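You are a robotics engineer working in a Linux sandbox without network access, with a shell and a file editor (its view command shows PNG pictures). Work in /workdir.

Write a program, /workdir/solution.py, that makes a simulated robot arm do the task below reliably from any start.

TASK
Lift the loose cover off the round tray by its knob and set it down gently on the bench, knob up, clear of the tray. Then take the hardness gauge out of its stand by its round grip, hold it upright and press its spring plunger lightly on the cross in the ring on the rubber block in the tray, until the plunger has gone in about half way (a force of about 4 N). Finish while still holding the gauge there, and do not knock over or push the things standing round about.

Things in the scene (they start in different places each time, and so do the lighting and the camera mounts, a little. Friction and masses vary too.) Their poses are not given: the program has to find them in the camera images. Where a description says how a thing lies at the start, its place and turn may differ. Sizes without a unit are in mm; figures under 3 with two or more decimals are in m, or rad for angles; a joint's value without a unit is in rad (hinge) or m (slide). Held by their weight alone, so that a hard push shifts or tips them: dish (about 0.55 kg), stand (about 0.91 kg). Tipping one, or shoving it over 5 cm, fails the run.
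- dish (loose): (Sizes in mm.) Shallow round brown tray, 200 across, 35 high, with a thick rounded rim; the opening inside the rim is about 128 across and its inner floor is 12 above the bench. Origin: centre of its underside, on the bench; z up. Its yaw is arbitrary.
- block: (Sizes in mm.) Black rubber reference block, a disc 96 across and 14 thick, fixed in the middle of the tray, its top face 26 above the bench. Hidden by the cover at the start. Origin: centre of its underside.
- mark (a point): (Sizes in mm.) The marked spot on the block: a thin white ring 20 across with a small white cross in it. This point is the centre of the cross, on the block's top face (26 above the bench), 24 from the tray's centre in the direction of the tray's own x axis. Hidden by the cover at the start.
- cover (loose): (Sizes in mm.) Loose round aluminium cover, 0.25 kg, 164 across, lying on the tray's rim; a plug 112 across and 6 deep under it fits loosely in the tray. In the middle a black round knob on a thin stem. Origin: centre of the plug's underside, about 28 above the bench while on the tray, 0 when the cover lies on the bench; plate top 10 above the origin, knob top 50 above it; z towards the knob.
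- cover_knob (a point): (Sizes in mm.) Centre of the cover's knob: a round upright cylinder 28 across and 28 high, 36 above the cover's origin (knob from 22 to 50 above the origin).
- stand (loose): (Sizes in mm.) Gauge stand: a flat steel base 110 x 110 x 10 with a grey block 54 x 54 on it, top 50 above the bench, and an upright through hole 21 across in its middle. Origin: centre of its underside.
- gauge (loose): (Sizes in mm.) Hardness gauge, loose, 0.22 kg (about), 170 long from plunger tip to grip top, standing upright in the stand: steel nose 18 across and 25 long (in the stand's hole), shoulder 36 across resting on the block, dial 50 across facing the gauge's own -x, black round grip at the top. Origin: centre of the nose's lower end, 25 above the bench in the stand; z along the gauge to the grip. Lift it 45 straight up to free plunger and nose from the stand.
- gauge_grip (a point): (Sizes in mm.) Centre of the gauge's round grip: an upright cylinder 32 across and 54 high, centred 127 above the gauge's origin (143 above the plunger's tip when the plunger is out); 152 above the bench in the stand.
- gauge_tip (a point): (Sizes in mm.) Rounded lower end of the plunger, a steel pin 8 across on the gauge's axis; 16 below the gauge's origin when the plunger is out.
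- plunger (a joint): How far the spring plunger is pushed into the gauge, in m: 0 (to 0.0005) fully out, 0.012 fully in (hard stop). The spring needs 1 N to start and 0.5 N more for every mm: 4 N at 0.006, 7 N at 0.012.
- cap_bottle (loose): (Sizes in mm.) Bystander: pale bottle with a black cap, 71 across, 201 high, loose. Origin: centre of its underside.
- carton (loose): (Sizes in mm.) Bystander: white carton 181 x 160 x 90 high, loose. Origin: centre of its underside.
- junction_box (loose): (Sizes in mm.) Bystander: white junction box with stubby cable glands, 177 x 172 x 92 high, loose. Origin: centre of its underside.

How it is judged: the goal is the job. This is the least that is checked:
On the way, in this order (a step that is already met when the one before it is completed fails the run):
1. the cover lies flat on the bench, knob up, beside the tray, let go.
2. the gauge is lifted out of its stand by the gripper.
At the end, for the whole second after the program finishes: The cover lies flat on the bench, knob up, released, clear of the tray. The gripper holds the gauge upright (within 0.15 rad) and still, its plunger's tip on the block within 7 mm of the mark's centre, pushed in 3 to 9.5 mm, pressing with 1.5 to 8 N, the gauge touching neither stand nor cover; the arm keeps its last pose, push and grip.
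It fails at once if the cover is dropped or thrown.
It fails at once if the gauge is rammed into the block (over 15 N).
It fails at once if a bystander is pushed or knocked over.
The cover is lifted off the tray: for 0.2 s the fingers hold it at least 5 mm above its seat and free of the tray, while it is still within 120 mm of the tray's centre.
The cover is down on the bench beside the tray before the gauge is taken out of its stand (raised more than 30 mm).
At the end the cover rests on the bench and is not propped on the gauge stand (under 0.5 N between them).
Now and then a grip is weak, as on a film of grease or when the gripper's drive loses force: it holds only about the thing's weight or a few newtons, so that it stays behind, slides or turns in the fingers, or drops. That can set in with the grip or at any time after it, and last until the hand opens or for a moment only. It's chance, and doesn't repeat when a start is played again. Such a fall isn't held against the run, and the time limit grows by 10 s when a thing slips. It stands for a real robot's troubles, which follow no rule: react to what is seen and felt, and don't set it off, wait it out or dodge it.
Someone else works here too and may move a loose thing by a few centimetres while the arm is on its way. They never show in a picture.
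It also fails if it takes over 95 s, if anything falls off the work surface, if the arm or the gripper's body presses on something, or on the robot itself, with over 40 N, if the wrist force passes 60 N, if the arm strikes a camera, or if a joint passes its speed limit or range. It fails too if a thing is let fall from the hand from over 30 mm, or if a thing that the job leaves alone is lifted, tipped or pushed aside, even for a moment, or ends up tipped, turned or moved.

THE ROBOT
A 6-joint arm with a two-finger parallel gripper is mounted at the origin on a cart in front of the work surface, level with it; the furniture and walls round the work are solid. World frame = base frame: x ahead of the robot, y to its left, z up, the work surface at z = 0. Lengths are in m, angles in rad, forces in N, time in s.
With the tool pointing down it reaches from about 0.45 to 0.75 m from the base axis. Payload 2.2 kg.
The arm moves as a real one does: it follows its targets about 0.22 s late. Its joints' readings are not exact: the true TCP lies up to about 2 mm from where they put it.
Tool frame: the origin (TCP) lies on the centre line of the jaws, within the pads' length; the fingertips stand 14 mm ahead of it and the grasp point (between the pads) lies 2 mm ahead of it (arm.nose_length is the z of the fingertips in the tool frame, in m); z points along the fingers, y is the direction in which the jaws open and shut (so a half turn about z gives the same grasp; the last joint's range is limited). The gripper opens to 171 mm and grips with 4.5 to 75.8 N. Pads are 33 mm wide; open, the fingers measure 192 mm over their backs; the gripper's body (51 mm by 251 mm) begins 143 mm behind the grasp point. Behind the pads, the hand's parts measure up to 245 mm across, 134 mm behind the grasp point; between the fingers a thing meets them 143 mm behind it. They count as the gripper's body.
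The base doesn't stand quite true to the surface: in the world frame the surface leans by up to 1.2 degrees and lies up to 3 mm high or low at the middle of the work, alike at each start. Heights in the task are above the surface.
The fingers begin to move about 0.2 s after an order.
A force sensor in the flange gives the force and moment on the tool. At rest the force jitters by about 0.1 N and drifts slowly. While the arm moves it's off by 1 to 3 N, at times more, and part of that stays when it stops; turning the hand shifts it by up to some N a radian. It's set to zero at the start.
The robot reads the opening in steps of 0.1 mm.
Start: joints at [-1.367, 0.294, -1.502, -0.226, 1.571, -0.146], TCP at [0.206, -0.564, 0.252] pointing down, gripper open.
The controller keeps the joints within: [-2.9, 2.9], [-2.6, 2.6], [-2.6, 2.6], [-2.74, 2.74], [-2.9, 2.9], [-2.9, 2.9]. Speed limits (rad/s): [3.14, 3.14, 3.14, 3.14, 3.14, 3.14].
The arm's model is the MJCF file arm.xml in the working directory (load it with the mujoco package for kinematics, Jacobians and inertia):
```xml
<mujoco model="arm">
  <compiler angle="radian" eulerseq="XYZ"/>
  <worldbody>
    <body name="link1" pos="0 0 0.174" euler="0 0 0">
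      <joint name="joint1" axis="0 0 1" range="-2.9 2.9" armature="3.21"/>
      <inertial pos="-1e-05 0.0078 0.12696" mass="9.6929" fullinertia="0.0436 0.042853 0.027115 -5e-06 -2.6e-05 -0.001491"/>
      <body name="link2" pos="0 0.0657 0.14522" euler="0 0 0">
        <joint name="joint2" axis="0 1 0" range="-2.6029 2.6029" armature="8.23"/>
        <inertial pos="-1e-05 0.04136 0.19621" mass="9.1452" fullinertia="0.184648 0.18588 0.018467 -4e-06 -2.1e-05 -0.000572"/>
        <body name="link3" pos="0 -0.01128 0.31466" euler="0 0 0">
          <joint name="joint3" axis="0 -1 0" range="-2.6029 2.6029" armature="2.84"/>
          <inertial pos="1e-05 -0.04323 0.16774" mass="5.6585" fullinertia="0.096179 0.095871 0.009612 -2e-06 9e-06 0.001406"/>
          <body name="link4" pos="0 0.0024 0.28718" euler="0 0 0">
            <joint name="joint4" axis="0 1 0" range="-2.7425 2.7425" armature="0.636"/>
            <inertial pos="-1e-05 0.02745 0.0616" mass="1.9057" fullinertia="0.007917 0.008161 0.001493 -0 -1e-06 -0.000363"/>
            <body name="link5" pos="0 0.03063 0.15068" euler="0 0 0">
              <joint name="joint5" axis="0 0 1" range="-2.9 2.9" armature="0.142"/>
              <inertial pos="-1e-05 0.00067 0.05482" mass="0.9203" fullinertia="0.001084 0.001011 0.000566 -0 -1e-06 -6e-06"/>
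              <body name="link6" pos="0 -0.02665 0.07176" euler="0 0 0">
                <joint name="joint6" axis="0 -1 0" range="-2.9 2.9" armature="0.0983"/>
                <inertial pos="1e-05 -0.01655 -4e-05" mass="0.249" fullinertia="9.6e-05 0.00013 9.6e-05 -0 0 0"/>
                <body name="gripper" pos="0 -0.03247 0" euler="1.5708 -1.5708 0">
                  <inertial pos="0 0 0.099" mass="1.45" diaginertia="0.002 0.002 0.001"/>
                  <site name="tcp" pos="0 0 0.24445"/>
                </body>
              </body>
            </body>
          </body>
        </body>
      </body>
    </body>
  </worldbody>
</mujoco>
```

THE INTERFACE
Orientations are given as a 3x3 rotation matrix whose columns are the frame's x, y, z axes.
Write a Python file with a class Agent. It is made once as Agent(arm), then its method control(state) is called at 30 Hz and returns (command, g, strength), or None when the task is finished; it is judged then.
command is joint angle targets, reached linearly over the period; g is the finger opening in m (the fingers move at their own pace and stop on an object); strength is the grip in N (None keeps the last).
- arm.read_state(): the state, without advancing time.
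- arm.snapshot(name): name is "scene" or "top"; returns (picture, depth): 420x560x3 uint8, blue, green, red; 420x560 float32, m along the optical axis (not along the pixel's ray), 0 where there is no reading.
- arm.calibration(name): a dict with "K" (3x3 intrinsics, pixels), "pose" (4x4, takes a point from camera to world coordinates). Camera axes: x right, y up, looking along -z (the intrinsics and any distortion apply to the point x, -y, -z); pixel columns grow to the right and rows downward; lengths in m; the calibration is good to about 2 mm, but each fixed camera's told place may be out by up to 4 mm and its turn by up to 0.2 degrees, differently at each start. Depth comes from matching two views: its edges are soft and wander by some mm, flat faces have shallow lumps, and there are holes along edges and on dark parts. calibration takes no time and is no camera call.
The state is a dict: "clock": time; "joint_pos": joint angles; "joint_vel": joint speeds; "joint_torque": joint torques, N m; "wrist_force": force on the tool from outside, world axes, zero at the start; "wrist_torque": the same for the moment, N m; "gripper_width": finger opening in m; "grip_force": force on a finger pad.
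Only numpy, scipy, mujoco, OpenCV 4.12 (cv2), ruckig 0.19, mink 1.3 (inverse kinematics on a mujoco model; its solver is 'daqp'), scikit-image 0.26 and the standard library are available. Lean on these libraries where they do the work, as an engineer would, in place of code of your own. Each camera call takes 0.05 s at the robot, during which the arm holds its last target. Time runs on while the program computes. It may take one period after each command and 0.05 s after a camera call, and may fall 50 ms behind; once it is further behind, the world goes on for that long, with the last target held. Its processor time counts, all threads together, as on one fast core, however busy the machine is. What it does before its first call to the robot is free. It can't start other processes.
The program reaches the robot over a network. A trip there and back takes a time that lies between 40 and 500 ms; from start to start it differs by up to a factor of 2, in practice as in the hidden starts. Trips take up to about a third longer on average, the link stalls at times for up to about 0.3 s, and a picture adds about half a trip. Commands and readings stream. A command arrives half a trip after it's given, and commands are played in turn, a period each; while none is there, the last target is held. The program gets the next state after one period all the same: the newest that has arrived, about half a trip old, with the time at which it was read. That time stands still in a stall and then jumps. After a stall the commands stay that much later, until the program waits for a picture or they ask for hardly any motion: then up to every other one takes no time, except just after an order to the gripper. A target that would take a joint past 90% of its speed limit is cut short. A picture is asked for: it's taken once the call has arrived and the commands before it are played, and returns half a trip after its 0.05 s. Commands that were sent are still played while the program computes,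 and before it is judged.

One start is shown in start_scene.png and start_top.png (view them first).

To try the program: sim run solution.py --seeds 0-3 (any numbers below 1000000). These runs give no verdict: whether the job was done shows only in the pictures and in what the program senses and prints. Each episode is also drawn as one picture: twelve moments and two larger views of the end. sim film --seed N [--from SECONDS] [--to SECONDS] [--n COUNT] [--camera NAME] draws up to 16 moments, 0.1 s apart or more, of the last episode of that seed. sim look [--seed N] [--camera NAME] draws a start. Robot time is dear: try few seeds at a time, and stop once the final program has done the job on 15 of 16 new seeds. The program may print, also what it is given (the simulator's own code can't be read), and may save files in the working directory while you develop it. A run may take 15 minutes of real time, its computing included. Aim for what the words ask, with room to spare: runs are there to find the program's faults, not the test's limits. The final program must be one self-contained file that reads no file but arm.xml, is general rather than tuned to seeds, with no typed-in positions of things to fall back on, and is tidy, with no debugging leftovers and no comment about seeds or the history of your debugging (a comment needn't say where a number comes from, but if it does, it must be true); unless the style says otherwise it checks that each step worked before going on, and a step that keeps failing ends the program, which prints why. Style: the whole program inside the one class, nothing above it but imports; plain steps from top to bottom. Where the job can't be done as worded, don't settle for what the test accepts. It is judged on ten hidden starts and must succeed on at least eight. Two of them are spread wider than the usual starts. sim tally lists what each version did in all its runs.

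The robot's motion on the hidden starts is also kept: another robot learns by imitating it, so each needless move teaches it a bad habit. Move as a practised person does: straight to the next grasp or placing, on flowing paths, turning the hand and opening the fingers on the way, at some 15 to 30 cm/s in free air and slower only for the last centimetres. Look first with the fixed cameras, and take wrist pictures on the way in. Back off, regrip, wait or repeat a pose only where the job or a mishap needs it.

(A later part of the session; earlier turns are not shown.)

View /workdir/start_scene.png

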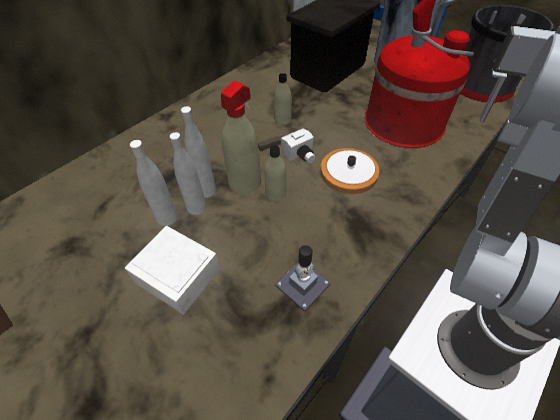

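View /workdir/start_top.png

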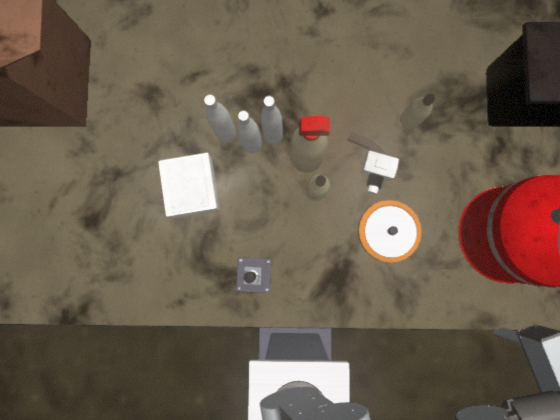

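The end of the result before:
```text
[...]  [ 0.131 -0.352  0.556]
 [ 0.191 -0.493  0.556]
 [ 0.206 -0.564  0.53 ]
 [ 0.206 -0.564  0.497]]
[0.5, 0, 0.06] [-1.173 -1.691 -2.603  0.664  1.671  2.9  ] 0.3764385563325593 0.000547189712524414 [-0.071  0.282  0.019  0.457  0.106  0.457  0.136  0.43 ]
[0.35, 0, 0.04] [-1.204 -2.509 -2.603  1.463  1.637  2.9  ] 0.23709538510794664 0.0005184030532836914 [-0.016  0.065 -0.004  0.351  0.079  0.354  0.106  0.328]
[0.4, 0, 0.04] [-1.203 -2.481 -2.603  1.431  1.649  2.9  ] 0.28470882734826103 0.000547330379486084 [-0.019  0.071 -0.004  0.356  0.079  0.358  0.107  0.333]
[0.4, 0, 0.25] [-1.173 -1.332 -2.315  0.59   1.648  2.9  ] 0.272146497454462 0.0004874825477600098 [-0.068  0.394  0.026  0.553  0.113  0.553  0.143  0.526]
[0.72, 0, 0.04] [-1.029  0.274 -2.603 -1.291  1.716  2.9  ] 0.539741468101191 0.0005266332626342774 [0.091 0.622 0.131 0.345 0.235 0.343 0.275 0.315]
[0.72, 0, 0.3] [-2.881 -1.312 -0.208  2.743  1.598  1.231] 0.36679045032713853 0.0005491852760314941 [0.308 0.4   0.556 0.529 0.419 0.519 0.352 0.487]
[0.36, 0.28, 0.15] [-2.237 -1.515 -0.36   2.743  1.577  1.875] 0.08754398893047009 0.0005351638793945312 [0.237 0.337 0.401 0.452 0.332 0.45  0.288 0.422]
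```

```bash
cd /workdir; python -c "
import mujoco,mink,numpy as np,time
np.set_printoptions(precision=3,suppress=True)
m=mujoco.MjModel.from_xml_path('arm.xml');c=mink.Configuration(m)
q0=np.array([-1.367, 0.294, -1.502, -0.226, 1.571, -0.146]);c.update(q0)
t=mink.FrameTask('tcp','site',1,1)
for p in ([.5,0,.06],[.35,0,.04],[.4,0,.04],[.45,0,.04],[.36,0,.25],[.4,0,.25],[.45,0,.25],[.72,0,.04],[.72,0,.3],[.36,.28,.15]):
  ps=.6-np.pi;y=np.array([np.cos(ps),np.sin(ps),0]);z=np.array([0,0,-1.]);R=np.c_[np.cross(y,z),y,z]
  c.update(q0)
  for s in np.linspace(0,1,100): 
    t.set_target(mink.SE3.from_rotation_and_translation(mink.SO3.from_matrix(R),np.array(p)*s+(1-s)*np.array([.4,-.4,.25])))
    for i in range(2):c.integrate_inplace(mink.solve_ik(c,[t],1,'daqp',damping=1e-3),1)
  print(p,c.q,round(np.linalg.norm(t.compute_error(c)),4),c.data.xpos[3:7,::2].ravel())
"
```

```text
[0.5, 0, 0.06] [-0.176  0.396 -2.202 -1.028  1.571  0.795] 0.0 [0.129 0.609 0.276 0.364 0.429 0.364 0.5   0.337]
[0.35, 0, 0.04] [-0.226  0.214 -2.603 -1.233  1.568  0.745] 0.0399 [0.077 0.627 0.167 0.355 0.321 0.353 0.39  0.325]
[0.4, 0, 0.04] [-0.22   0.294 -2.577 -1.301  1.571  0.75 ] 0.0 [0.101 0.62  0.176 0.344 0.33  0.344 0.4   0.317]
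[0.45, 0, 0.04] [-0.196  0.378 -2.397 -1.204  1.571  0.775] 0.0 [0.124 0.612 0.226 0.344 0.38  0.344 0.45  0.317]
[0.36, 0, 0.25] [-0.245 -0.526 -2.229 -0.132  1.571  0.725] 0.0 [-0.14   0.591  0.137  0.554  0.29   0.554  0.36   0.527]
[0.4, 0, 0.25] [-0.22  -0.368 -2.146 -0.208  1.571  0.75 ] 0.0 [-0.098  0.613  0.176  0.554  0.33   0.554  0.4    0.527]
[0.45, 0, 0.25] [-0.196 -0.186 -2.021 -0.264  1.571  0.775] 0.0 [-0.047  0.628  0.226  0.554  0.38   0.554  0.45   0.527]
[0.72, 0, 0.04] [-0.122  0.941 -1.224 -0.595  1.571  0.849] 0.0 [0.259 0.504 0.495 0.344 0.649 0.344 0.72  0.317]
[0.72, 0, 0.3] [-0.122  0.727 -0.671  0.173  1.571  0.849] 0.0001 [0.214 0.554 0.495 0.604 0.649 0.604 0.72  0.577]
[0.36, 0.28, 0.15] [ 0.468  0.005 -2.244 -0.679  1.571  1.439] 0.0 [-0.023  0.634  0.175  0.454  0.296  0.454  0.36   0.427]
```

```bash
cd /workdir; cat > solution.py <<'E'
from types import SimpleNamespace

import cv2
import mink
import mujoco
import numpy as np
import ruckig
from scipy import ndimage
from scipy.optimize import least_squares
from scipy.spatial.transform import Rotation
from skimage.measure import find_contours
from skimage.transform import hough_circle


class Agent:
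    """Uncovers the tray, then presses the hardness gauge on the mark.

    Places are in the bench frame: the world frame tilted so that z is the
    height above the bench. A hand pose is (x, y, z, yaw, lean_x, lean_y): the
    grasp point, the heading of the jaw axis, and a rotation vector that leans
    the hand away from pointing straight down.
    """

    class Failed(Exception):
        """A step could not be done; the message says why."""

    DT = 1 / 30
    UP = np.array([0.0, 0.0, 1.0])
    TRIES = 4
    FAST, NEAR, SLOW = 0.28, 0.14, 0.02
    OPEN, GRIP = 0.080, 25.0

    # Sizes and heights of the things.
    TRAY_RADIUS, BLOCK_TOP = 0.100, 0.026
    COVER_RADIUS, PLATE_ON_BENCH, PLATE_ON_TRAY = 0.082, 0.010, 0.038
    KNOB_WIDTH, KNOB_HOLD = 0.028, 0.023
    GRIP_WIDTH, GRIP_CENTRE, GRIP_TOP, GRIP_HOLD = 0.032, 0.152, 0.179, 0.149
    TIP_IN_STAND, STAND_RADIUS = 0.009, 0.078

    # The height map covers the arm's reach.
    CELL, MAP_CORNER, MAP_SHAPE = 0.005, np.array([0.0, -0.9]), (200, 360)

    def __init__(self, arm):
        cv2.setNumThreads(1)
        self.arm = arm
        self.model = mujoco.MjModel.from_xml_path("arm.xml")
        self.ik = mink.Configuration(self.model)
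        self.fk = mink.Configuration(self.model)
        self.task = mink.FrameTask("tcp", "site", 1.0, 0.5)
        self.cells = np.indices(self.MAP_SHAPE).transpose(1, 2, 0) * self.CELL + self.MAP_CORNER
        self.heights = np.full(self.MAP_SHAPE, np.nan, np.float32)
        self.opening = self.OPEN
        self.forces = []
        self.steps = self.job()

    def control(self, state):
        self.state = state
        self.forces = self.forces[-5:] + [state["wrist_force"][2]]
        try:
            return next(self.steps)
        except StopIteration:
            return None
        except self.Failed as reason:
            print("Stopped:", reason)
            return None

    # ------------------------------------------------------------------ the job

    def job(self):
        self.survey()
        yield from self.grasp_cover()
        yield from self.set_cover_down()
        yield from self.grasp_gauge()
        yield from self.carry_gauge()
        yield from self.press()

    def survey(self):
        """Find the bench, the cover and the gauge, and make the two cameras agree."""
        self.cameras = {name: self.arm.calibration(name) for name in ("top", "scene")}
        shots = {name: self.arm.snapshot(name) for name in self.cameras}
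        planes = []
        for name, camera in self.cameras.items():
            view = self.view(name, *shots[name])
            points = view.points[::3, ::3][view.valid[::3, ::3]]
            points = points[(abs(points[:, 2]) < 0.03) & (abs(np.hypot(*points[:, :2].T) - 0.6) < 0.2)]
            planes.append(self.fit_plane(points))
            camera["pose"] = np.linalg.inv(self.frame_on(*planes[-1])) @ camera["pose"]
        self.bench = self.frame_on(*np.mean(planes, axis=0))
        self.ik.update(self.state["joint_pos"])
        self.pose = self.hand()

        views = [self.view(name, *shots[name]) for name in self.cameras]
        covers = [self.find_cover(view) for view in views]
        seen = [cover for cover in covers if cover]
        if not seen:
            raise self.Failed("the cover is not to be seen")
        self.cover = seen[0]
        self.cover.centre = np.mean([cover.centre for cover in seen], axis=0)
        self.tray = self.cover.centre[:2].copy()
        self.gauge = self.find_gauge(views[0])
        if self.gauge is None:
            raise self.Failed("the gauge is not to be seen")
        for view in views:
            self.map_heights(view)

    def grasp_cover(self):
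        self.spot = self.choose_spot()
        grasp = self.choose_pose(self.cover.centre + self.KNOB_HOLD * self.UP)
        yield from self.move(*self.route(self.raised(grasp, 0.06)))
        view = self.look("scene")
        self.cover = self.find_cover(view)
        grasp[:3] = self.cover.centre + self.KNOB_HOLD * self.UP
        yield from self.move((grasp, self.NEAR))
        yield from self.close()

    def set_cover_down(self):
        down = self.choose_pose(np.r_[self.spot, self.PLATE_ON_BENCH + self.KNOB_HOLD])
        up = self.raised(self.pose, 0.04)
        over = down.copy()
        over[2] = up[2]
        yield from self.move((up, self.NEAR), (over, self.FAST), (self.raised(down, 0.008), self.NEAR))
        yield from self.touch(0.02, 0.008, 1.5)
        self.opening = self.OPEN
        yield from self.hold(0.5)

    def grasp_gauge(self):
        grasp = self.choose_pose(np.r_[self.gauge, self.GRIP_HOLD])
        yield from self.move(*self.route(self.raised(grasp, 0.06)))
        view = self.look("scene")
        self.look("top")
        self.gauge = self.find_gauge(view)
        grasp[:2] = self.gauge
        yield from self.move((grasp, self.NEAR))
        yield from self.close()

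    def carry_gauge(self):
        up = self.raised(self.pose, 0.085)
        over = up.copy()
        over[:2] = self.tray
        yield from self.move((up, self.NEAR), (over, self.FAST), (self.raised(over, -0.04), self.NEAR))
        yield from self.hold(0.4)
        self.look("scene")

    def press(self):
        yield from self.touch(0.04, self.SLOW, 1.5)
        yield from self.hold(0.8)
        self.look("scene")

    # ----------------------------------------------------------------- planning

    def choose_spot(self):
        """A free place for the cover, with little detour between tray and gauge."""
        taken = ~(abs(self.heights) < 0.008)
        taken = ndimage.binary_opening(taken, np.ones((2, 2)))
        taken |= np.linalg.norm(self.cells - self.gauge, axis=2) < self.STAND_RADIUS
        taken |= np.linalg.norm(self.cells - self.tray, axis=2) < self.TRAY_RADIUS
        room = ndimage.distance_transform_edt(~taken) * self.CELL - self.COVER_RADIUS
        reach = np.linalg.norm(self.cells, axis=2)
        cost = (np.linalg.norm(self.cells - self.tray, axis=2)
                + 0.6 * np.linalg.norm(self.cells - self.gauge, axis=2)
                + 12 * np.maximum(0.045 - room, 0))
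        cost[(reach < 0.44) | (reach > 0.72) | (room < 0.012)] = np.inf
        if np.isinf(cost.min()):
            raise self.Failed("there is no room for the cover on the bench")
        return self.cells.reshape(-1, 2)[cost.argmin()]

    def choose_pose(self, point):
        """Hand pointing down at the point, clear of things and side-on to the scene camera."""
        sight = self.cameras["scene"]["pose"][:2, 3] - point[:2]
        side_on = np.arctan2(sight[1], sight[0]) + np.pi / 2
        turns = np.linspace(-1.5, 1.5, 31)
        poses = [np.r_[point, self.pose[3] + turn, 0, 0] for turn in turns]
        costs = [0.3 * abs(turn) + np.sin(pose[3] - side_on) ** 2 + 60 * max(0.045 - self.clearance(pose), 0)
                 for turn, pose in zip(turns, poses)]
        return poses[np.argmin(costs)]

    def clearance(self, pose):
        """Sideways gap between the gripper's body and anything tall enough to meet it."""
        offsets = self.cells[self.heights > pose[2] + 0.11] - pose[:2]
        along = abs(offsets @ [np.cos(pose[3]), np.sin(pose[3])]) - 0.126
        across = abs(offsets @ [-np.sin(pose[3]), np.cos(pose[3])]) - 0.026
        return np.maximum(along, across).min(initial=1.0)

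    def route(self, goal, radius=0.09, hanging=0.012):
        """Legs to the goal that pass over whatever stands on the way."""
        start = self.pose
        near = self.distance_to_segment(self.cells, start[:2], goal[:2]) < radius
        level = np.nanmax(self.heights[near], initial=0.0) + hanging + 0.02
        up, over = start.copy(), goal.copy()
        up[2], over[2] = max(level, start[2]), max(level, goal[2])
        return [(up, self.FAST), (over, self.FAST), (goal, self.FAST)]

    # ------------------------------------------------------------------- motion

    def move(self, *legs, stop=None):
        """Run (pose, speed) legs, each setting off as the last one brakes. False if stopped."""
        origin = self.pose.copy()
        plan, last, end, braking = [], origin, 0.0, 0.0
        for goal, speed in legs:
            step = goal - last
            length = max(np.linalg.norm(step[:3]), 0.22 * np.linalg.norm(step[3:]))
            if length < 1e-4:
                continue
            limits, profile = ruckig.InputParameter(1), ruckig.Trajectory(1)
            limits.target_position = [length]
            limits.max_velocity, limits.max_acceleration, limits.max_jerk = [speed], [0.9], [5.0]
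            ruckig.Ruckig(1).calculate(limits, profile)
            ramp = profile.duration - length / speed if length > 0.5 * speed * profile.duration else profile.duration / 2
            begin = end - min(braking, ramp)
            plan.append((begin, profile, step / length))
            last, end, braking = goal, begin + profile.duration, ramp
        for t in np.arange(self.DT, end + self.DT, self.DT):
            if stop and stop():
                return False
            self.pose = origin + sum(direction * profile.at_time(np.clip(t - begin, 0, profile.duration))[0][0]
                                     for begin, profile, direction in plan)
            yield self.command()
        return True

    def touch(self, depth, speed, force):
        """Sink until the upward force has grown by the given amount."""
        zero = np.mean(self.forces)
        free = yield from self.move((self.raised(self.pose, -depth), speed),
                                    stop=lambda: np.mean(self.forces[-2:]) > zero + force)
        return not free

    def close(self):
        self.opening = 0.0
        yield from self.hold(1.0)

    def hold(self, seconds, until=None):
        for _ in range(round(seconds / self.DT)):
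            if until and until():
                return True
            yield self.command()
        return False

    def command(self):
        rotation = self.bench[:3, :3] @ self.rotation(self.pose)
        tcp = self.bench[:3, :3] @ self.pose[:3] + self.bench[:3, 3] - 0.002 * rotation[:, 2]
        self.task.set_target(mink.SE3.from_rotation_and_translation(mink.SO3.from_matrix(rotation), tcp))
        for _ in range(2):
            self.ik.integrate_inplace(mink.solve_ik(self.ik, [self.task], 1.0, "daqp", damping=1e-5), 1.0)
        return self.ik.q, self.opening, self.GRIP

    def hand(self):
        """The pose that the joints report."""
        self.fk.update(self.state["joint_pos"])
        frame = np.linalg.inv(self.bench) @ self.fk.get_transform_frame_to_world("tcp", "site").as_matrix()
        lean = Rotation.align_vectors([-frame[:3, 2]], [self.UP])[0]
        jaws = lean.inv().apply(frame[:3, 1])
        return np.r_[frame[:3, 3] + 0.002 * frame[:3, 2], np.arctan2(jaws[1], jaws[0]), lean.as_rotvec()[:2]]

    @staticmethod
    def rotation(pose):
        c, s = np.cos(pose[3]), np.sin(pose[3])
        return Rotation.from_rotvec([*pose[4:], 0]).as_matrix() @ [[-s, c, 0], [c, s, 0], [0, 0, -1]]

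    @staticmethod
    def raised(pose, height):
        return pose + [0, 0, height, 0, 0, 0]

    # --------------------------------------------------------------- perception

    def look(self, name):
        return self.view(name, *self.arm.snapshot(name))

    def view(self, name, picture, depth):
        """A picture with the point in space that each pixel shows."""
        K, pose = self.cameras[name]["K"], self.cameras[name]["pose"]
        to_ray = pose[:3, :3] @ np.diag([1, -1, -1]) @ np.linalg.inv(K)
        depth = cv2.medianBlur(depth, 3)
        rows, columns = np.indices(depth.shape, np.float32)
        points = cv2.transform(cv2.merge([columns * depth, rows * depth, depth]), np.c_[to_ray, pose[:3, 3]])
        valid = depth > 0
        points[~valid] = np.nan
        return SimpleNamespace(picture=picture, depth=depth, points=points, valid=valid, z=points[..., 2],
                               eye=pose[:3, 3].copy(), to_ray=to_ray)

    def map_heights(self, view):
        """Enter the view in the height map, leaving out the robot and smeared depth edges."""
        sharp = cv2.morphologyEx(view.depth, cv2.MORPH_GRADIENT, np.ones((3, 3))) < 0.04
        points = view.points[view.valid & sharp & (view.z > -0.02)]
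        index = np.rint((points[:, :2] - self.MAP_CORNER) / self.CELL).astype(int)
        keep = ((index >= 0) & (index < self.MAP_SHAPE)).all(axis=1)
        high = keep & (points[:, 2] > 0.05)
        keep[high] = ~self.on_robot(points[high])
        np.fmax.at(self.heights, tuple(index[keep].T), points[keep, 2])

    def on_robot(self, points):
        hand = self.hand()
        local = (points - hand[:3]) @ self.rotation(hand)
        mine = (abs(local[:, 0]) < 0.06) & (abs(local[:, 1]) < 0.15) & (local[:, 2] < 0.03)
        joints = self.fk.data.xpos
        for a, b in zip(joints[:-1], joints[1:]):
            mine |= self.distance_to_segment(points, a, b) < 0.15
        return mine

    def find_cover(self, view):
        """The cover's plate: centre and normal of a bright disc of the right size."""
        shade = view.picture.min(axis=2)
        plate = ((shade > 140) & (view.z > 0.003) & (view.z < 0.075)).astype(np.uint8)
        count, labels, stats, _ = cv2.connectedComponentsWithStats(cv2.erode(plate, np.ones((5, 5))))
        best, best_share = None, 0.4
        for label in np.flatnonzero(stats[1:, cv2.CC_STAT_AREA] > 200) + 1:
            points = view.points[labels == label]
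            centre, normal = self.fit_plane(points)
            if normal[2] < 0.85 or np.hypot(*centre[:2]) < 0.25:
                continue
            if normal[2] > 0.997:
                normal = self.UP
            level = 0.7 * np.median(shade[labels == label])
            centre, share = self.fit_disc(view, shade, level, centre, normal, self.COVER_RADIUS)
            if share > best_share:
                best, best_share = SimpleNamespace(centre=centre, normal=normal), share
        return best

    def find_gauge(self, view):
        """Where the gauge stands: a dark grip of the right height above the stand's base."""
        dark = view.picture.max(axis=2) < 110
        grip = (dark & (view.z > 0.13) & (view.z < 0.23)).astype(np.uint8)
        count, labels, stats, _ = cv2.connectedComponentsWithStats(cv2.morphologyEx(grip, cv2.MORPH_CLOSE, np.ones((3, 3))))
        areas = stats[:, cv2.CC_STAT_AREA]
        for label in np.flatnonzero((areas > 40) & (areas < 900)):
            blob = labels == label
            points = view.points[blob & view.valid]
            centre = np.median(points[:, :2], axis=0)
            if (abs(np.percentile(points[:, 2], 90) - self.GRIP_TOP) > 0.012 or np.hypot(*centre) > 0.85
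                    or np.percentile(np.linalg.norm(points[:, :2] - centre, axis=1), 70) > 0.025):
                continue
            around = cv2.dilate(blob.astype(np.uint8), np.ones((7, 7))) > 0
            rows, columns = np.nonzero(around & dark & ~(view.z < 0.10))
            return self.cast(view, [columns.mean(), rows.mean()], self.GRIP_CENTRE)[:2]
        return None

    def fit_disc(self, view, shade, level, guess, normal, radius):
        """Centre of a disc in the plane through the guess, and the share of its edge that is seen."""
        step, half = 0.002, round((radius + 0.07) / 0.002)
        axes = Rotation.align_vectors([normal], [self.UP])[0].as_matrix()[:, :2]
        flat = self.rectify(view, shade, guess, axes, step, half)
        contours = find_contours(flat, level)
        if not contours:
            return guess, 0.0
        edge = np.vstack(contours)
        marks = np.zeros(flat.shape, bool)
        marks[tuple(np.rint(edge).astype(int).T)] = True
        votes = ndimage.gaussian_filter(hough_circle(marks, round(radius / step))[0], 1)
        centre = np.array(np.unravel_index(votes.argmax(), votes.shape), float)
        edge = edge[abs(np.linalg.norm(edge - centre, axis=1) - radius / step) < 2.5]
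        if len(edge) < 10:
            return guess, 0.0
        fit = least_squares(lambda c: np.linalg.norm(edge - c, axis=1) - radius / step, centre, loss="cauchy", f_scale=0.7)
        angles = np.arctan2(*(edge[abs(fit.fun) < 1.2] - fit.x).T)
        share = np.mean(np.histogram(angles, 60, (-np.pi, np.pi))[0] > 1)
        return guess + axes @ (fit.x - half) * step, share

    # ----------------------------------------------------------------- geometry

    @staticmethod
    def rectify(view, shade, centre, axes, step, half):
        """The picture laid on a plane: entry [i, j] shows centre + axes @ ([i, j] - half) * step."""
        corner = centre - axes.sum(axis=1) * half * step
        warp = np.linalg.inv(view.to_ray) @ np.c_[axes[:, ::-1] * step, corner - view.eye]
        return cv2.warpPerspective(shade.astype(np.float32), warp, (2 * half + 1,) * 2,
                                   flags=cv2.INTER_LINEAR | cv2.WARP_INVERSE_MAP)

    @staticmethod
    def cast(view, pixel, height):
        """The point at the given height on a pixel's ray."""
        ray = view.to_ray @ np.r_[pixel, 1]
        return view.eye + ray * (height - view.eye[2]) / ray[2]

    @staticmethod
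    def fit_plane(points):
        """Centre and upward normal of the plane that most of the points lie in."""
        points = kept = points.astype(float)
        for _ in range(4):
            centre = kept.mean(axis=0)
            normal = np.linalg.eigh(np.cov(kept.T))[1][:, 0]
            gaps = abs((points - centre) @ normal)
            kept = points[gaps <= 3 * np.median(gaps)]
        return centre, normal * np.sign(normal[2])

    def frame_on(self, centre, normal):
        """The world frame, tilted about the centre and lifted so that z = 0 is the plane."""
        frame = np.eye(4)
        frame[:3, :3] = Rotation.align_vectors([normal], [self.UP])[0].as_matrix()
        frame[:3, 3] = centre - frame[:3, :2] @ centre[:2]
        return frame

    @staticmethod
    def distance_to_segment(points, a, b):
        share = np.clip((points - a) @ (b - a) / max((b - a) @ (b - a), 1e-12), 0, 1)
        return np.linalg.norm(points - a - share[..., None] * (b - a), axis=-1)
E
cat > off.py <<'E'
import pickle,numpy as np,time,sys
from solution import Agent
np.set_printoptions(precision=4,suppress=True,linewidth=160)
class Arm:
    def __init__(s,d): s.d=d
    def calibration(s,n): return {k:v.copy() for k,v in s.d[n+'_cal'].items()}
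    def snapshot(s,n): return s.d[n][0]
def load(k):
    d=pickle.load(open(f'data/c{k}.pkl','rb'));a=Agent(Arm(d));a.state=d['st'];return a,d
if __name__=='__main__':
  import cv2
  ms=[]
  for k in range(6):
    a,d=load(k);t=time.time();a.survey();print(k,'t',time.time()-t,a.pose)
    for n in('top','scene'):
      for i in (0,1):
        t=time.time();v=a.view(n,*d[n][i]);t1=time.time();c=a.find_cover(v);t2=time.time();g=a.find_gauge(v)
        print('  ',n,c.centre,c.normal,g,np.diff([t,t1,t2,time.time()]))
    t=time.time();s=a.choose_spot();print('  spot',s,a.choose_pose(a.cover.centre+.023*a.UP),a.choose_pose(np.r_[s,.033]),time.time()-t)
    z=cv2.applyColorMap(np.clip((np.nan_to_num(a.heights)+.02)/.3*255,0,255).astype('u1'),cv2.COLORMAP_TURBO);z[np.isnan(a.heights)]=0
    c=(s-a.MAP_CORNER)/a.CELL;cv2.circle(z,(int(c[1]),int(c[0])),16,(255,255,255));ms.append(cv2.resize(z[::-1,::-1],None,fx=2,fy=2,interpolation=0))
  cv2.imwrite('m1.png',np.vstack([np.hstack(ms[i:i+2]) for i in (0,2,4)]))
E
python off.py
```

View /workdir/m1.png

```text
0 t 0.3476834297180176 [ 0.2039 -0.5523  0.2534 -2.7917  0.0008  0.0022]
   top [0.4883 0.1053 0.0368] [0. 0. 1.] [ 0.5151 -0.1815] [0.0029 0.0175 0.0144]
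   top [0.4883 0.1054 0.0371] [0. 0. 1.] [ 0.5149 -0.1817] [0.0028 0.0173 0.0152]
   scene [0.4802 0.1051 0.0373] [0. 0. 1.] [ 0.5078 -0.1846] [0.0031 0.0177 0.0189]
   scene [0.4802 0.1051 0.0373] [0. 0. 1.] [ 0.5401 -0.5106] [0.0031 0.0186 0.0163]
  spot [0.385 0.315] [ 0.4842  0.1052  0.0601 -2.5917  0.      0.    ] [ 0.385   0.315   0.033  -2.3917  0.      0.    ] 0.027849435806274414
1 t 0.48495960235595703 [ 0.2043 -0.5521  0.2571 -2.7918  0.0002  0.0041]
   top [0.4942 0.1878 0.0371] [0. 0. 1.] [ 0.4918 -0.1899] [0.0032 0.0177 0.0133]
   top [0.4942 0.1878 0.0372] [0. 0. 1.] [ 0.4915 -0.1902] [0.0034 0.0266 0.0222]
   scene [0.4997 0.183  0.0373] [0. 0. 1.] [ 0.4977 -0.1955] [0.0036 0.0275 0.028 ]
   scene [0.4998 0.1829 0.037 ] [0. 0. 1.] [ 0.506  -0.2126] [0.004  0.0274 0.0204]
  spot [ 0.57 -0.02] [ 0.4969  0.1854  0.0602 -2.5918  0.      0.    ] [ 0.57   -0.02    0.033  -2.0918  0.      0.    ] 0.027452468872070312
2 t 0.29609155654907227 [ 0.2041 -0.5528  0.2522 -2.7918  0.0028  0.0029]
   top [ 0.4975 -0.052   0.0367] [0. 0. 1.] [0.3902 0.2636] [0.0029 0.0172 0.0134]
   top [ 0.4975 -0.052   0.037 ] [0. 0. 1.] [0.3896 0.2644] [0.0028 0.0175 0.0133]
   scene [ 0.4977 -0.0565  0.0373] [0. 0. 1.] [0.3902 0.2548] [0.0028 0.0165 0.0177]
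   scene [ 0.4978 -0.0566  0.0372] [0. 0. 1.] [ 0.7794 -0.0625] [0.0027 0.0163 0.016 ]
  spot [ 0.385 -0.26 ] [ 0.4976 -0.0543  0.06   -2.3918  0.      0.    ] [ 0.385  -0.26    0.033  -2.7918  0.      0.    ] 0.029555320739746094
3 t 0.39434313774108887 [ 0.2042 -0.5529  0.2528 -2.7917  0.0035  0.0036]
   top [ 0.5064 -0.2448  0.0369] [0. 0. 1.] [0.5686 0.2006] [0.0034 0.0245 0.022 ]
   top [ 0.5064 -0.2448  0.0369] [0. 0. 1.] [0.5674 0.2001] [0.004  0.0239 0.0206]
   scene [ 0.5092 -0.2465  0.0362] [0. 0. 1.] [0.8187 0.0275] [0.0035 0.024  0.0182]
   scene [ 0.509  -0.2461  0.0368] [0. 0. 1.] [0.8161 0.0284] [0.0028 0.0206 0.0182]
  spot [ 0.53  -0.015] [ 0.5078 -0.2456  0.0596 -2.7917  0.      0.    ] [ 0.53   -0.015   0.033  -2.1917  0.      0.    ] 0.028895139694213867
4 t 0.3016211986541748 [ 0.2047 -0.5529  0.25   -2.7919  0.0029  0.0058]
   top [ 0.5707 -0.2258  0.037 ] [0. 0. 1.] [0.4587 0.0465] [0.0028 0.0173 0.0133]
   top [ 0.5707 -0.2258  0.0372] [0. 0. 1.] [0.4587 0.0465] [0.0029 0.0173 0.0134]
   scene [ 0.5739 -0.2201  0.0374] [0. 0. 1.] [ 0.7747 -0.0442] [0.0227 0.0253 0.0232]
   scene [ 0.574  -0.2202  0.0372] [0. 0. 1.] [ 0.778 -0.047] [0.0034 0.0233 0.0211]
  spot [0.655 0.105] [ 0.5723 -0.2229  0.0602 -2.7919  0.      0.    ] [ 0.655   0.105   0.033  -2.2919  0.      0.    ] 0.04207348823547363
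5 t 0.20757389068603516 [ 0.2046 -0.5528  0.2525 -2.7918  0.0026  0.005 ]
   top [ 0.4991 -0.2127  0.037 ] [0. 0. 1.] [0.7815 0.0173] [0.0039 0.0259 0.0185]
   top [ 0.4991 -0.2126  0.0375] [0. 0. 1.] [0.358  0.2809] [0.0036 0.0263 0.0193]
   scene [ 0.4964 -0.2103  0.0376] [0. 0. 1.] [0.3606 0.2803] [0.0034 0.0183 0.0254]
   scene [ 0.4964 -0.2103  0.0377] [0. 0. 1.] [0.3608 0.2803] [0.004  0.0258 0.0258]
  spot [0.55 0.01] [ 0.4978 -0.2115  0.0603 -2.7918  0.      0.    ] [ 0.55    0.01    0.033  -2.2918  0.      0.    ] 0.04231619834899902
```

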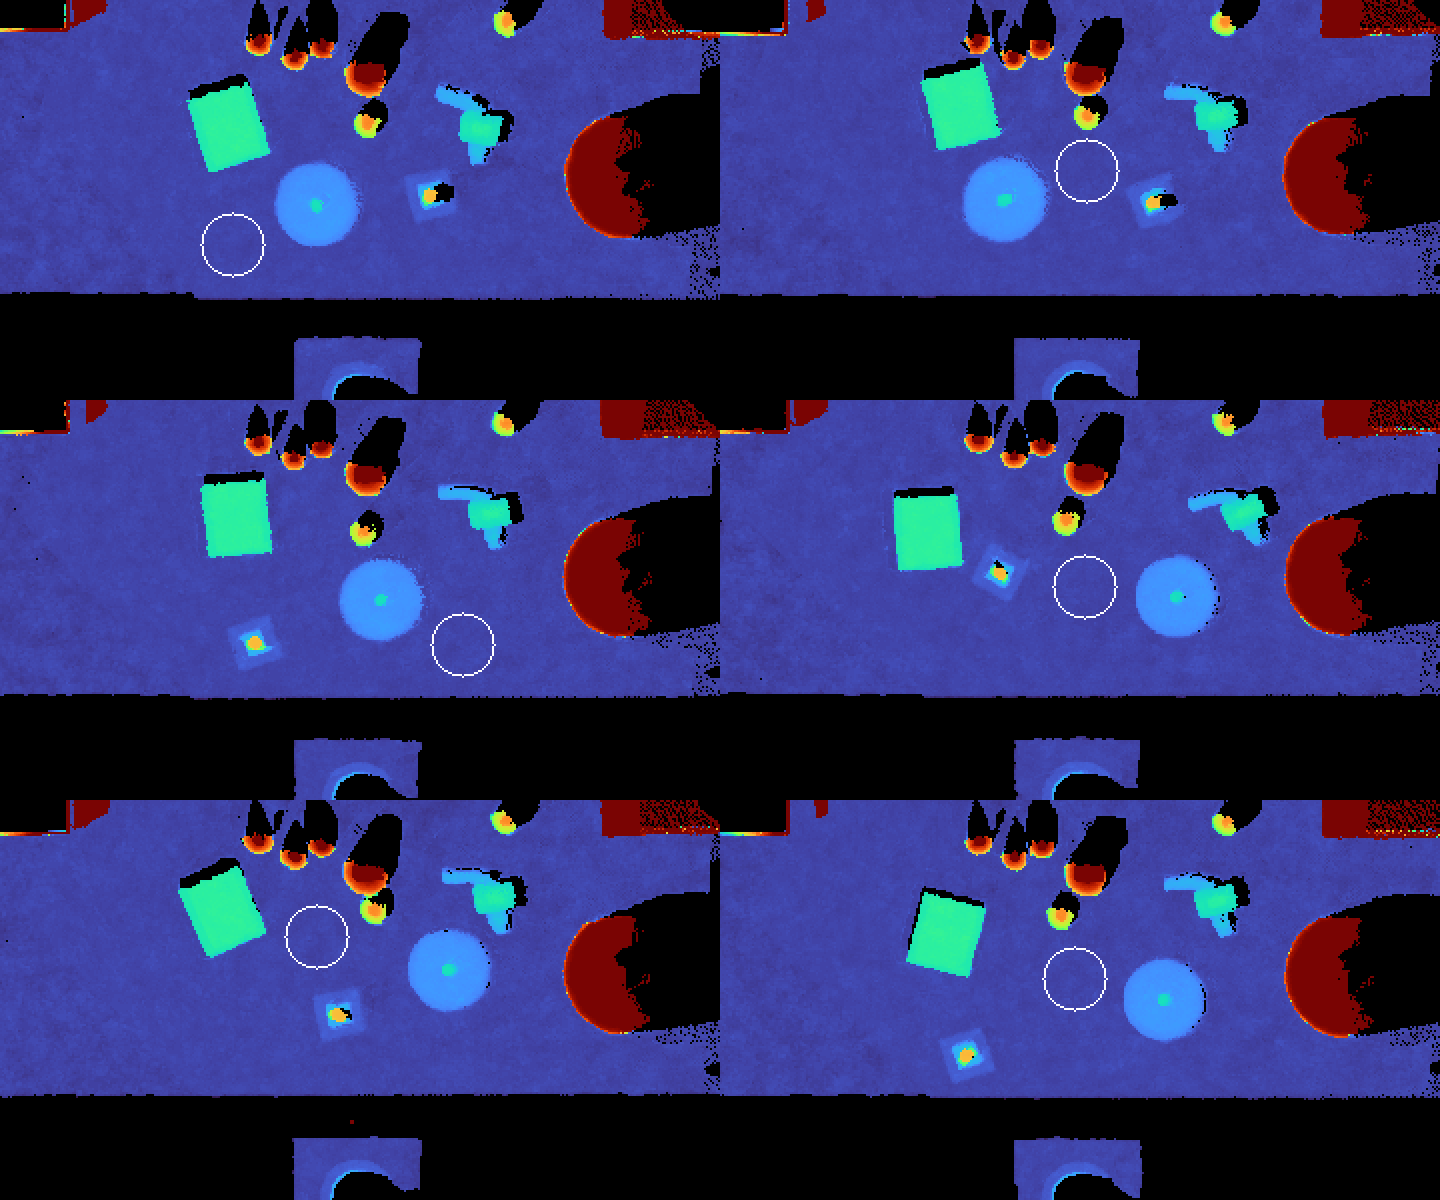

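```bash
cd /workdir; python - <<'E'
s=open('solution.py').read()
a=s.index('    def find_gauge');b=s.index('    def fit_disc')
s=s[:a]+'''    def find_gauge(self, view):
        """Where the gauge stands: a dark grip of the right size above the stand's base."""
        dark = np.clip((130 - view.picture.max(axis=2).astype(np.float32)) / 50, 0, 1) * ~(view.z < 0.10)
        grip = ((dark > 0.5) & (view.z > 0.12) & (view.z < 0.19)).astype(np.uint8)
        count, labels, stats, _ = cv2.connectedComponentsWithStats(grip)
        low = view.points[::2, ::2][view.z[::2, ::2] < 0.03]
        best, best_score = None, 0.45
        for label in np.flatnonzero((stats[:, cv2.CC_STAT_AREA] > 12) & (stats[:, cv2.CC_STAT_AREA] < 900)):
            left, top, width, height, _ = stats[label]
            box = np.s_[top:top + height, left:left + width]
            guess = np.median(view.points[box][labels[box] == label, :2], axis=0)
            base = low[(abs(low[:, 0] - guess[0]) < 0.045) & (abs(low[:, 1] - guess[1]) < 0.045), 2]
            if np.hypot(*guess) > 0.85 or len(base) < 15 or not 0.006 < np.median(base) < 0.016:
                continue
            centre, score = self.match_post(view, dark, guess, [(self.GRIP_TOP - 0.054, self.GRIP_TOP, 0.016)], 0.025)
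            if score > best_score:
                best, best_score = centre, score
        return best

    def match_post(self, view, shade, guess, parts, search):
        """Where an upright post of (bottom, top, radius) cylinders shows best in the shade, and how well."""
        step, level = 0.001, np.mean(np.array(parts)[:, :2])
        grid = (np.indices((101, 101)).transpose(1, 2, 0) - 50) * step
        outside = np.full(grid.shape[:2], np.inf)
        for bottom, top, radius in parts:
            scales = (view.eye[2] - level) / (view.eye[2] - np.array([bottom, top]))
            ends = np.outer(scales - 1, guess - view.eye[:2])
            outside = np.minimum(outside, self.distance_to_segment(grid, *ends) - radius * scales.mean())
        inside, border = outside < 0, (outside > 0) & (outside < 0.006)
        template = (inside / inside.sum() - border / border.sum()).astype(np.float32)
        margin = round(search / step)
        flat = self.rectify(view, shade, np.r_[guess, level], np.eye(3)[:, :2], step, 50 + margin)
        scores = cv2.matchTemplate(flat, template, cv2.TM_CCORR)
        return guess + (np.array(np.unravel_index(scores.argmax(), scores.shape)) - margin) * step, scores.max()

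'''+s[b:]
open('solution.py','w').write(s)
E
sed -i 's/print(.  .,n,c.centre,c.normal,g,/print("  ",n,c.centre,g,None if g is None else g-c.centre[:2],/' off.py; python off.py
```

```text
0 t 0.1775522232055664 [ 0.2039 -0.5523  0.2534 -2.7917  0.0008  0.0022]
   top [0.4883 0.1053 0.0368] [ 0.5144 -0.1815] [ 0.0261 -0.2868] [0.0028 0.0166 0.0196]
   top [0.4883 0.1054 0.0371] [ 0.5144 -0.1816] [ 0.0261 -0.287 ] [0.0027 0.0161 0.0194]
   scene [0.4802 0.1051 0.0373] [ 0.5068 -0.1813] [ 0.0266 -0.2865] [0.0032 0.0169 0.0321]
   scene [0.4802 0.1051 0.0373] [ 0.5085 -0.1813] [ 0.0283 -0.2864] [0.0032 0.0178 0.0481]
  spot [0.385 0.315] [ 0.4842  0.1052  0.0601 -2.5917  0.      0.    ] [ 0.385   0.315   0.033  -2.3917  0.      0.    ] 0.028099536895751953
1 t 0.27051401138305664 [ 0.2043 -0.5521  0.2571 -2.7918  0.0002  0.0041]
   top [0.4942 0.1878 0.0371] [ 0.4919 -0.1895] [-0.0023 -0.3773] [0.0031 0.0173 0.0197]
   top [0.4942 0.1878 0.0372] [ 0.4914 -0.1906] [-0.0028 -0.3784] [0.0029 0.0167 0.0198]
   scene [0.4997 0.183  0.0373] [ 0.4985 -0.1973] [-0.0012 -0.3803] [0.0028 0.0185 0.028 ]
   scene [0.4998 0.1829 0.037 ] [ 0.4979 -0.1961] [-0.0019 -0.3789] [0.0029 0.0167 0.0353]
  spot [ 0.57 -0.02] [ 0.4969  0.1854  0.0602 -2.5918  0.      0.    ] [ 0.57   -0.02    0.033  -2.0918  0.      0.    ] 0.027456045150756836
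2 t 0.27266716957092285 [ 0.2041 -0.5528  0.2522 -2.7918  0.0028  0.0029]
   top [ 0.4975 -0.052   0.0367] [0.3903 0.2631] [-0.1072  0.3151] [0.0027 0.0165 0.0185]
   top [ 0.4975 -0.052   0.037 ] [0.3904 0.2636] [-0.1071  0.3156] [0.0027 0.0168 0.0191]
   scene [ 0.4977 -0.0565  0.0373] [0.3907 0.2558] [-0.107   0.3123] [0.0031 0.0162 0.0281]
   scene [ 0.4978 -0.0566  0.0372] [0.3911 0.2557] [-0.1066  0.3123] [0.0026 0.0168 0.029 ]
  spot [ 0.385 -0.26 ] [ 0.4976 -0.0543  0.06   -2.3918  0.      0.    ] [ 0.385  -0.26    0.033  -2.7918  0.      0.    ] 0.026463985443115234
3 t 0.30183887481689453 [ 0.2042 -0.5529  0.2528 -2.7917  0.0035  0.0036]
   top [ 0.5064 -0.2448  0.0369] [0.5681 0.1991] [0.0617 0.4438] [0.0026 0.0158 0.0198]
   top [ 0.5064 -0.2448  0.0369] [0.5667 0.1992] [0.0602 0.444 ] [0.0027 0.0169 0.0188]
   scene [ 0.5092 -0.2465  0.0362] [0.5688 0.1951] [0.0597 0.4416] [0.0029 0.0193 0.0276]
   scene [ 0.509  -0.2461  0.0368] [0.5683 0.1947] [0.0594 0.4408] [0.0028 0.0182 0.0275]
  spot [ 0.53  -0.015] [ 0.5078 -0.2456  0.0596 -2.7917  0.      0.    ] [ 0.53   -0.015   0.033  -2.1917  0.      0.    ] 0.026219844818115234
4 t 0.28940820693969727 [ 0.2047 -0.5529  0.25   -2.7919  0.0029  0.0058]
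   top [ 0.5707 -0.2258  0.037 ] [0.4585 0.0462] [-0.1123  0.2721] [0.003  0.0172 0.0193]
   top [ 0.5707 -0.2258  0.0372] [0.4593 0.0462] [-0.1114  0.272 ] [0.003  0.0168 0.0211]
   scene [ 0.5739 -0.2201  0.0374] [0.4642 0.0506] [-0.1097  0.2707] [0.0189 0.0158 0.0285]
   scene [ 0.574  -0.2202  0.0372] [0.4642 0.0508] [-0.1098  0.271 ] [0.0028 0.0158 0.0282]
  spot [0.655 0.105] [ 0.5723 -0.2229  0.0602 -2.7919  0.      0.    ] [ 0.655   0.105   0.033  -2.2919  0.      0.    ] 0.027039051055908203
5 t 0.27422404289245605 [ 0.2046 -0.5528  0.2525 -2.7918  0.0026  0.005 ]
   top [ 0.4991 -0.2127  0.037 ] [0.3576 0.2812] [-0.1416  0.4938] [0.0031 0.0178 0.0212]
   top [ 0.4991 -0.2126  0.0375] [0.3586 0.2804] [-0.1405  0.493 ] [0.0027 0.0163 0.0196]
   scene [ 0.4964 -0.2103  0.0376] [0.3605 0.28  ] [-0.1359  0.4904] [0.0031 0.0161 0.0292]
   scene [ 0.4964 -0.2103  0.0377] [0.3604 0.2806] [-0.136   0.4909] [0.0028 0.0165 0.0281]
  spot [0.44 0.01] [ 0.4978 -0.2115  0.0603 -2.7918  0.      0.    ] [ 0.44    0.01    0.033  -2.7918  0.      0.    ] 0.0269472599029541
```

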